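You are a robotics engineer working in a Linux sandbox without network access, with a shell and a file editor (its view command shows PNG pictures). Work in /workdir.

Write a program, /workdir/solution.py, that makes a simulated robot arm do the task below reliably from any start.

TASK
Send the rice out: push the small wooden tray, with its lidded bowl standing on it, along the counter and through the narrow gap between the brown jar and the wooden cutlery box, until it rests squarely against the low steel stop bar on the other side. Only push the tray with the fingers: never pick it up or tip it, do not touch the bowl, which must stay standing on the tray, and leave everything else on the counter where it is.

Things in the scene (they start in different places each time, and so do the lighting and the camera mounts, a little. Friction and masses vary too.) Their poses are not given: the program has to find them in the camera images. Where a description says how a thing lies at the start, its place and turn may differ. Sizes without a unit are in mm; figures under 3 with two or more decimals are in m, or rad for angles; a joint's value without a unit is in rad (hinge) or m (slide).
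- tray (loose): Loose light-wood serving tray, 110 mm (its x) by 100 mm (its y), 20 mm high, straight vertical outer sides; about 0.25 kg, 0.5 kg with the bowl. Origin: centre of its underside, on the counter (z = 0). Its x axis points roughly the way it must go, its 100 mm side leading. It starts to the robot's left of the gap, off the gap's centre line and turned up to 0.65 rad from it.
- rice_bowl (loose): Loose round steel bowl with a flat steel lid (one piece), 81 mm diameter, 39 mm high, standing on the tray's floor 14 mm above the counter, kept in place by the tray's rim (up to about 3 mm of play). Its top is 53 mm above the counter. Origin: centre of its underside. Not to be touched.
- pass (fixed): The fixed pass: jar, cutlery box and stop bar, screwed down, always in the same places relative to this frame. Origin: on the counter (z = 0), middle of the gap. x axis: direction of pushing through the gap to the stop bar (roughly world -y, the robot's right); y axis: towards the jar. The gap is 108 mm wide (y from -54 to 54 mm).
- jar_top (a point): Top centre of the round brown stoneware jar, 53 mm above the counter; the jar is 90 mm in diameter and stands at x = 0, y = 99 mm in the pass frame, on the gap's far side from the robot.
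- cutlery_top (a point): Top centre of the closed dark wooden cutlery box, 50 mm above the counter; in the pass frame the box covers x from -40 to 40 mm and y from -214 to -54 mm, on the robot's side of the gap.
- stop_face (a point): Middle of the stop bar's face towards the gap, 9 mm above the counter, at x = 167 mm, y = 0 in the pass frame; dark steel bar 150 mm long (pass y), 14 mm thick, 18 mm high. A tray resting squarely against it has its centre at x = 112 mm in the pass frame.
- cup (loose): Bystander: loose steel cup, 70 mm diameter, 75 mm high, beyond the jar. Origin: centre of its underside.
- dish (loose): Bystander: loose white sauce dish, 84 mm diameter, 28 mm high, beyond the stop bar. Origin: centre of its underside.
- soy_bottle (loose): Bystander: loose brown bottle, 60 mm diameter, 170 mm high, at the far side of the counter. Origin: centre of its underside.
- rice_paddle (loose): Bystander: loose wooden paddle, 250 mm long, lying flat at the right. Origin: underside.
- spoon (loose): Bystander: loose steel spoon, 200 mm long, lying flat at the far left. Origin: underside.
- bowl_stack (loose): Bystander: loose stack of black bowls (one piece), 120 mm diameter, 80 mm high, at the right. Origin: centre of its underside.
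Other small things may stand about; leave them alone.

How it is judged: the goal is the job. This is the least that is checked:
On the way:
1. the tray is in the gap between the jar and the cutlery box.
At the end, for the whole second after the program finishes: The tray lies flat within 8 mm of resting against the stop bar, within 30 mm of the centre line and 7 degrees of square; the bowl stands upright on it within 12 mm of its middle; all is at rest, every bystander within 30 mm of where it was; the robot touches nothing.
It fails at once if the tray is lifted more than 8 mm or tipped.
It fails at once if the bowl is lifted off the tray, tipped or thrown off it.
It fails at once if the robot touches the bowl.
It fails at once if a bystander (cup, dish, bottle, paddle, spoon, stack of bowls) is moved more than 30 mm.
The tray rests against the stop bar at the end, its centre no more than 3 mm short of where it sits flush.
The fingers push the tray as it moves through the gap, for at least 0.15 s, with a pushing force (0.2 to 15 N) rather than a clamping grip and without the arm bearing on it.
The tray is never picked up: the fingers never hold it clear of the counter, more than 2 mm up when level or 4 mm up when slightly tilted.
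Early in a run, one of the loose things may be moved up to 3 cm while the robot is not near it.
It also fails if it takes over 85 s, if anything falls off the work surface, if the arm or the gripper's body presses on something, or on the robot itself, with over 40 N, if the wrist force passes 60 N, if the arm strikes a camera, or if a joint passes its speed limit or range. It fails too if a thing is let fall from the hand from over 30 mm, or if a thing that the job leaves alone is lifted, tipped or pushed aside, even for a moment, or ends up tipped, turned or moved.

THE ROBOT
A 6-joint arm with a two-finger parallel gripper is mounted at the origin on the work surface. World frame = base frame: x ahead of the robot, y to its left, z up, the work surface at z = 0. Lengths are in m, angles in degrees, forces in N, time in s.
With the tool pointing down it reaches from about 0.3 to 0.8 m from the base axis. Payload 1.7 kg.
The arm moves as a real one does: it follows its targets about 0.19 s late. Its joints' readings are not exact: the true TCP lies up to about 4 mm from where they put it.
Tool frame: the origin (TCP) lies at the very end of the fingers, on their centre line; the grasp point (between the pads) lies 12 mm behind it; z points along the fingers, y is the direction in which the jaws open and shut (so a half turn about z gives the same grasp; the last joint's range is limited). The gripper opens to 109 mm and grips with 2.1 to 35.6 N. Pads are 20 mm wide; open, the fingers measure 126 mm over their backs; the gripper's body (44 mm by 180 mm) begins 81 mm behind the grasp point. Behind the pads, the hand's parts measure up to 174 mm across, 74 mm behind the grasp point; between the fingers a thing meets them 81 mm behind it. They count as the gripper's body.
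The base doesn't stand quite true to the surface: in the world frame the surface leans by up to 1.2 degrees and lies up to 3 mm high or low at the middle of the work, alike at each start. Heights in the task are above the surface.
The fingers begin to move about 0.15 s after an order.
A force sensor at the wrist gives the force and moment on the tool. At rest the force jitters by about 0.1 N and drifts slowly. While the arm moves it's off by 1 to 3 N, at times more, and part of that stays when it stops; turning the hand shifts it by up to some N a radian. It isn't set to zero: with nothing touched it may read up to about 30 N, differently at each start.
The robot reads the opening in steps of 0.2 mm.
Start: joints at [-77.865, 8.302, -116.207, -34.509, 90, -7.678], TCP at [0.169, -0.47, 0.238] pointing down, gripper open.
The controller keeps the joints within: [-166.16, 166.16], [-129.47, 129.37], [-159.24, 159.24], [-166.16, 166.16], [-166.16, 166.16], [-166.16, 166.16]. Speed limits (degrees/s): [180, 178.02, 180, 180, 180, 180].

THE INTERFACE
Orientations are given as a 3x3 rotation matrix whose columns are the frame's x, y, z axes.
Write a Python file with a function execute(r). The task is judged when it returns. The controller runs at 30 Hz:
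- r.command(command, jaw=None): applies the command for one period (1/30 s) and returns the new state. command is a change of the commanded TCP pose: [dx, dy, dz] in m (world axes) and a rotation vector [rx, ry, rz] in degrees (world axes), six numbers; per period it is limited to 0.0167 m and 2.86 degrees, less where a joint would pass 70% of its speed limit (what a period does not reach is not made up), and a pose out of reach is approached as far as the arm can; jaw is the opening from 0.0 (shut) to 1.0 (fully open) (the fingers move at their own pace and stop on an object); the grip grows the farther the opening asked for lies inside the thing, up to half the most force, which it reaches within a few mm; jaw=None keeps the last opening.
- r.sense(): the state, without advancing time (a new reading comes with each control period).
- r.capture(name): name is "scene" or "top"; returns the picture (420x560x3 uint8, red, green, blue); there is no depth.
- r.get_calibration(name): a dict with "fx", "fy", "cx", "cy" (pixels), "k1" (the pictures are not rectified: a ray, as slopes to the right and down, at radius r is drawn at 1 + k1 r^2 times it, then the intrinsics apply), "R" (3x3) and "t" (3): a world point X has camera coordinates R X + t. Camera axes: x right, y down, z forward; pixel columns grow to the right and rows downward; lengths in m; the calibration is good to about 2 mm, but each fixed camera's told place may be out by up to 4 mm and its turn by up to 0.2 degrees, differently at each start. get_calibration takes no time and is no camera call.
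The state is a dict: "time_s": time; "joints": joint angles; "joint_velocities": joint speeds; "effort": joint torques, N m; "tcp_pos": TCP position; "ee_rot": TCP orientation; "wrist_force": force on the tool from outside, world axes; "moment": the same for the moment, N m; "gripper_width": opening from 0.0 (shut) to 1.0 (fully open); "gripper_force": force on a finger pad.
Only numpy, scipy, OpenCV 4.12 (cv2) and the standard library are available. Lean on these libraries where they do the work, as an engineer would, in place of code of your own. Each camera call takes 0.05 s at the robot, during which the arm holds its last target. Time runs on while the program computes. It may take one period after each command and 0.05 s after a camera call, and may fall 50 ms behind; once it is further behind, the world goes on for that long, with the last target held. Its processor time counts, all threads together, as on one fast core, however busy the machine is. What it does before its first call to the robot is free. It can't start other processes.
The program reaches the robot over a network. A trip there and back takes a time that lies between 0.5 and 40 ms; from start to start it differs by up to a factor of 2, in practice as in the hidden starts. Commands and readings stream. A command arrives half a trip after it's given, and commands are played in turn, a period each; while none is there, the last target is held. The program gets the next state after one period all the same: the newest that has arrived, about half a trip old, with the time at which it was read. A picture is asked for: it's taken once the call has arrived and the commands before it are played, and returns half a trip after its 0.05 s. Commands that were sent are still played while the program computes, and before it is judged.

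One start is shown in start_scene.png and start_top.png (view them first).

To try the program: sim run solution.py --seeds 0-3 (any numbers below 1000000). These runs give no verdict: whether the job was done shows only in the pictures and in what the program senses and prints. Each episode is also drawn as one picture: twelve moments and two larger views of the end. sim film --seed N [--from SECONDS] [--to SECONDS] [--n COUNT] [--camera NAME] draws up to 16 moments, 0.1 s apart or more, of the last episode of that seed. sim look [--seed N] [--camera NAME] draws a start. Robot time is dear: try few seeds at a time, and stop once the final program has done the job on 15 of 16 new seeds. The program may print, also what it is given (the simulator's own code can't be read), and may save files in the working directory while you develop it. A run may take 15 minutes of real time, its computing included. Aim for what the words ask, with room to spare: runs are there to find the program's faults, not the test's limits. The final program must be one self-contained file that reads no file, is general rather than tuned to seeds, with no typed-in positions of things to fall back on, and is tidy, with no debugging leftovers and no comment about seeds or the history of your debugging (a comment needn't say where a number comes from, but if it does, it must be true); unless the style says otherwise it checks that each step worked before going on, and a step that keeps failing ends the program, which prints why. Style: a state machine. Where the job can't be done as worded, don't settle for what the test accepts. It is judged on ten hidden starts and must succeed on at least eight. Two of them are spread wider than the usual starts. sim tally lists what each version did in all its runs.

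View /workdir/start_scene.png

View /workdir/start_top.png

```bash
cd /workdir; ls -la; sim --help; sim run --help; sim look --help; sim film --help; python -V; nproc
```

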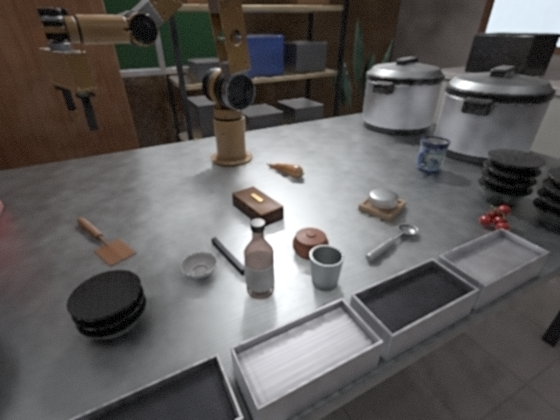

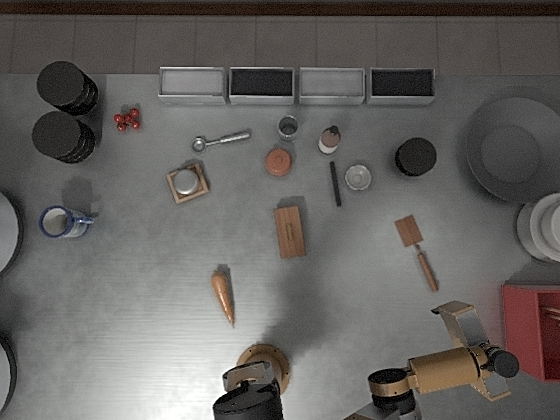

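```text
total 672
drwxr-xr-x  3 agent agent   4096 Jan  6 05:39 .
drwxr-xr-x 23 root  root    4096 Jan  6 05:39 ..
drwxr-xr-x  2 agent agent   4096 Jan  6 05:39 pics
-rw-r--r--  1 agent agent 317001 Jan  1  1970 start_scene.png
-rw-r--r--  1 agent agent 355882 Jan  1  1970 start_top.png
usage: sim [-h] {run,look,film,tally} ...

positional arguments:
  {run,look,film,tally}

options:
  -h, --help            show this help message and exit
usage: sim run [-h] [--seeds SEEDS] [--film] program

positional arguments:
  program

options:
  -h, --help     show this help message and exit
  --seeds SEEDS
  --film
usage: sim look [-h] [--seed SEED] [--camera CAMERA]

options:
  -h, --help       show this help message and exit
  --seed SEED
  --camera CAMERA
usage: sim film [-h] [--seed SEED] [--from START] [--to STOP] [--n N]
                [--camera CAMERA]

options:
  -h, --help       show this help message and exit
  --seed SEED
  --from START
  --to STOP
  --n N
  --camera CAMERA
Python 3.13.15
4
```

```bash
cd /workdir; ls pics; mkdir -p data; cat > cap.py <<'E'
import numpy as np, time, pickle, os
def execute(r):
    s=r.sense()
    d={'s':s,'cal':{n:r.get_calibration(n) for n in('scene','top')}}
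    d['im']={n:[r.capture(n) for _ in range(8)] for n in('scene','top')}
    print(s, r.sense()['time_s']); print(d['cal'])
    k=len(os.listdir('data'))
    pickle.dump(d,open('data/c%02d_%d.pkl'%(k,int(d['cal']['top']['t'][0]*1e6)),'wb'))
E
sim run cap.py --seeds 0-1; ls data pics; sim tally
```

```bash
cd /workdir; sim look --seed 2; sim look --seed 3 --camera top; ls pics
```

```text
seed 0: ran (2.45 s)
  peaks (forces smoothed over 0.04 s; joint_speed as a share of its limit): {'wrist_N': 0.01, 'joint_speed': 0.0}
  printed:
    {'time_s': 0.0, 'joints': array([ -77.8645331 ,    8.34155944, -116.26070371,  -34.48789198,
             90.00071887,   -7.6778334 ]), 'joint_velocities': array([ 0.04145155, -0.01295849, -0.06134222, -0.02373894, -0.05328217,
           -0.01618475]), 'effort': array([-2.93435133e-01, -2.38801837e+01,  1.30874807e+01, -3.18719072e+00,
           -1.25857708e-02,  2.83224244e-03]), 'tcp_pos': array([ 0.16940111, -0.46994083,  0.23765964]), 'ee_rot': array([[ 3.38955907e-01, -9.40802172e-01, -4.07372475e-04],
           [-9.40800184e-01, -3.38956037e-01,  1.95418243e-03],
           [-1.97658043e-03, -2.79125578e-04, -9.99998008e-01]]), 'wrist_force': array([  5.04016647,   9.84442648, -16.4994434 ]), 'moment': array([ 0.32485297, -0.01427546,  0.09212063]), 'gripper_force': 0.0, 'gripper_width': 0.9992829564258137} 1.1417
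    {'scene': {'fx': 314.7901142947274, 'fy': 314.7901142947274, 'cx': 275.7135254661284, 'cy': 209.5947902007258, 'k1': 0.009717155712318109, 'R': array([[ 0.45303391,  0.89126669,  0.02009899],
           [ 0.48842151, -0.22927954, -0.84194734],
           [-0.74579133,  0.39124747, -0.53918523]]), 't': array([-0.17219081, -0.23213729,  1.29590959])}, 'top': {'fx': 364.9913763750442, 'fy': 364.9913763750442, 'cx': 283.8784814386437, 'cy': 202.02887353072563, 'k1': 0.007070537024797596, 'R': array([[-0.00584379, -0.99992308, -0.01094038],
           [-0.98615275,  0.0075759 , -0.1656664 ],
           [ 0.16573654,  0.00982077, -0.98612117]]), 't': array([-0.09020479,  0.54838146,  1.11423184])}}
seed 1: ran (2.34 s)
  peaks (forces smoothed over 0.04 s; joint_speed as a share of its limit): {'wrist_N': 0.01, 'joint_speed': 0.0}
  printed:
    {'time_s': 0.0, 'joints': array([ -77.86444168,    8.34164322, -116.26083121,  -34.48798297,
             90.00074469,   -7.67759159]), 'joint_velocities': array([-0.00351496,  0.01873976, -0.05175164,  0.0006177 ,  0.07184558,
            0.04055265]), 'effort': array([-2.91891927e-01, -2.38895154e+01,  1.30910028e+01, -3.18613389e+00,
           -4.72193777e-03,  6.61267447e-03]), 'tcp_pos': array([ 0.16940184, -0.46994   ,  0.23765825]), 'ee_rot': array([[ 3.38953437e-01, -9.40803062e-01, -4.07376243e-04],
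           [-9.40801070e-01, -3.38953566e-01,  1.95632882e-03],
           [-1.97860178e-03, -2.79844373e-04, -9.99998003e-01]]), 'wrist_force': array([ 1.50943586, -9.27287867, -4.25158003]), 'moment': array([0.03705771, 0.00601866, 0.01965662]), 'gripper_force': 0.0, 'gripper_width': 0.9992829564258137} 1.0333
    {'scene': {'fx': 314.7901142947274, 'fy': 314.7901142947274, 'cx': 275.7135254661284, 'cy': 209.5947902007258, 'k1': 0.009717155712318109, 'R': array([[ 0.48319243,  0.875169  ,  0.02458254],
           [ 0.44846535, -0.22329389, -0.86545865],
           [-0.75193345,  0.42920748, -0.50037689]]), 't': array([-0.19731802, -0.20915552,  1.29142407])}, 'top': {'fx': 364.9913763750442, 'fy': 364.9913763750442, 'cx': 283.8784814386437, 'cy': 202.02887353072563, 'k1': 0.007070537024797596, 'R': array([[-0.01989391, -0.99967721, -0.01580236],
           [-0.98451223,  0.02234083, -0.17388661],
           [ 0.17418352,  0.01209834, -0.98463888]]), 't': array([-0.06982697,  0.54779089,  1.13450772])}}
2 run
data:
c00_-90204.pkl
c01_-69826.pkl

pics:
version 1, cap.py: 2 runs, on seeds 0-1; peak wrist force 0 N, highest fall 0 mm, largest shift of a thing to be left alone 0 mm
The program as it stands hasn't run.
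```

```text
picture: /workdir/pics/look_1.png
picture: /workdir/pics/look_2.png
look_1.png
look_2.png
```

View /workdir/pics/look_1.png

View /workdir/pics/look_2.png

```bash
cd /workdir; cat > v.py <<'E'
import pickle,glob,cv2,numpy as np
rows=[]
for f in sorted(glob.glob('data/c*.pkl')):
    d=pickle.load(open(f,'rb'))
    t=np.mean(d['im']['top'],0); s=np.mean(d['im']['scene'],0)
    print(np.std(np.array(d['im']['top'],float),0).mean(),np.std(np.array(d['im']['scene'],float),0).mean())
    a=cv2.resize(t[110:280,140:380],None,fx=4,fy=4,interpolation=cv2.INTER_CUBIC)
    b=cv2.resize(s[150:320,190:430],None,fx=4,fy=4,interpolation=cv2.INTER_CUBIC)
    rows.append(np.hstack([a,b]))
cv2.imwrite('v.png',np.vstack(rows)[...,::-1].clip(0,255).astype('uint8'))
E
python v.py
```

View /workdir/v.png

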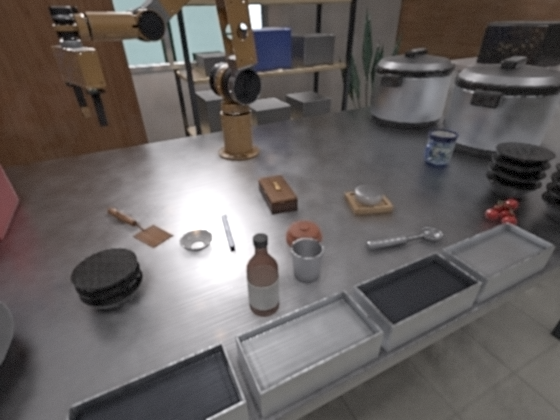

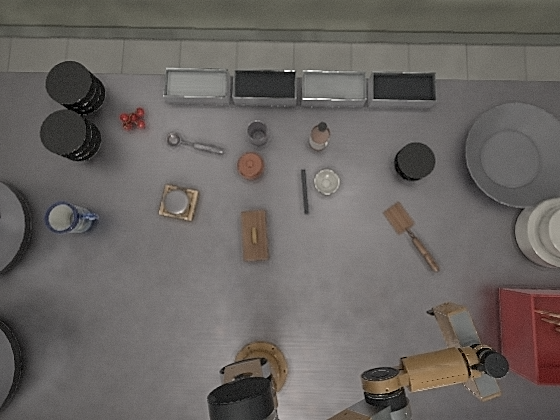

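```text
2.84047011437064 1.4948133769589578
2.97084515370179 1.7253452682079389
```

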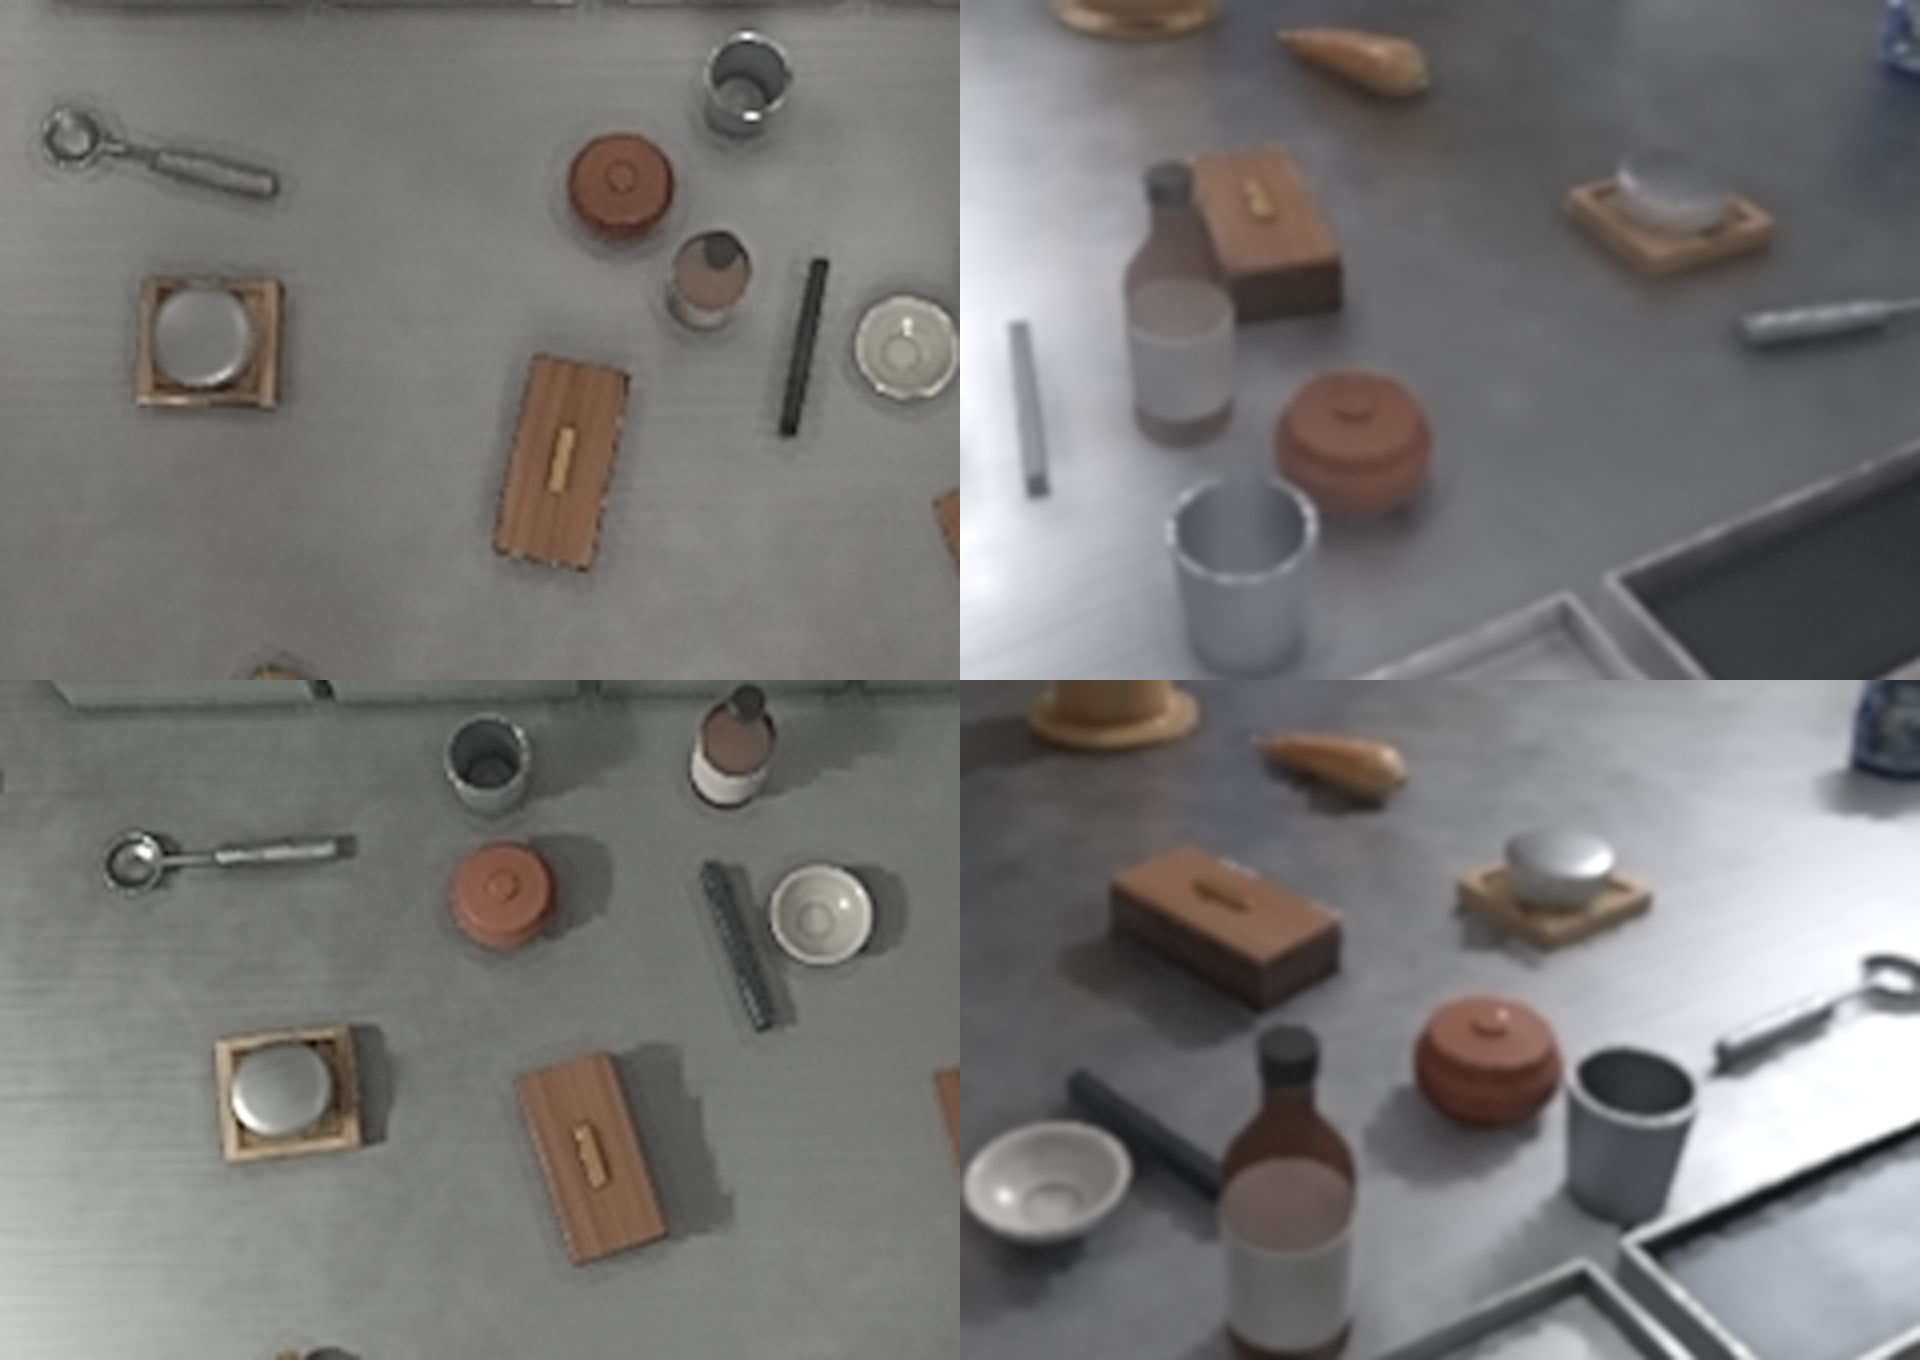

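```bash
cd /workdir; mkdir -p looks; time (for s in $(seq 0 39); do p=$(sim look --seed $s --camera top | awk '{print $2}'); mv $p looks/top_$s.png; done); cat > v2.py <<'E'
import cv2,numpy as np
for k in range(2):
    ims=[]
    for s in range(20*k,20*k+20):
        a=cv2.resize(cv2.imread(f'looks/top_{s}.png')[90:310,120:400],None,fx=1.4,fy=1.4,interpolation=cv2.INTER_CUBIC)
        cv2.putText(a,str(s),(5,20),0,.7,(0,255,255),2); ims.append(a)
    cv2.imwrite(f'm{k}.png',np.vstack([np.hstack(ims[i*5:i*5+5]) for i in range(4)]))
E
python v2.py
```

View /workdir/m0.png

View /workdir/m1.png

```text

real	1m13.393s
user	0m1.315s
sys	0m0.302s
```

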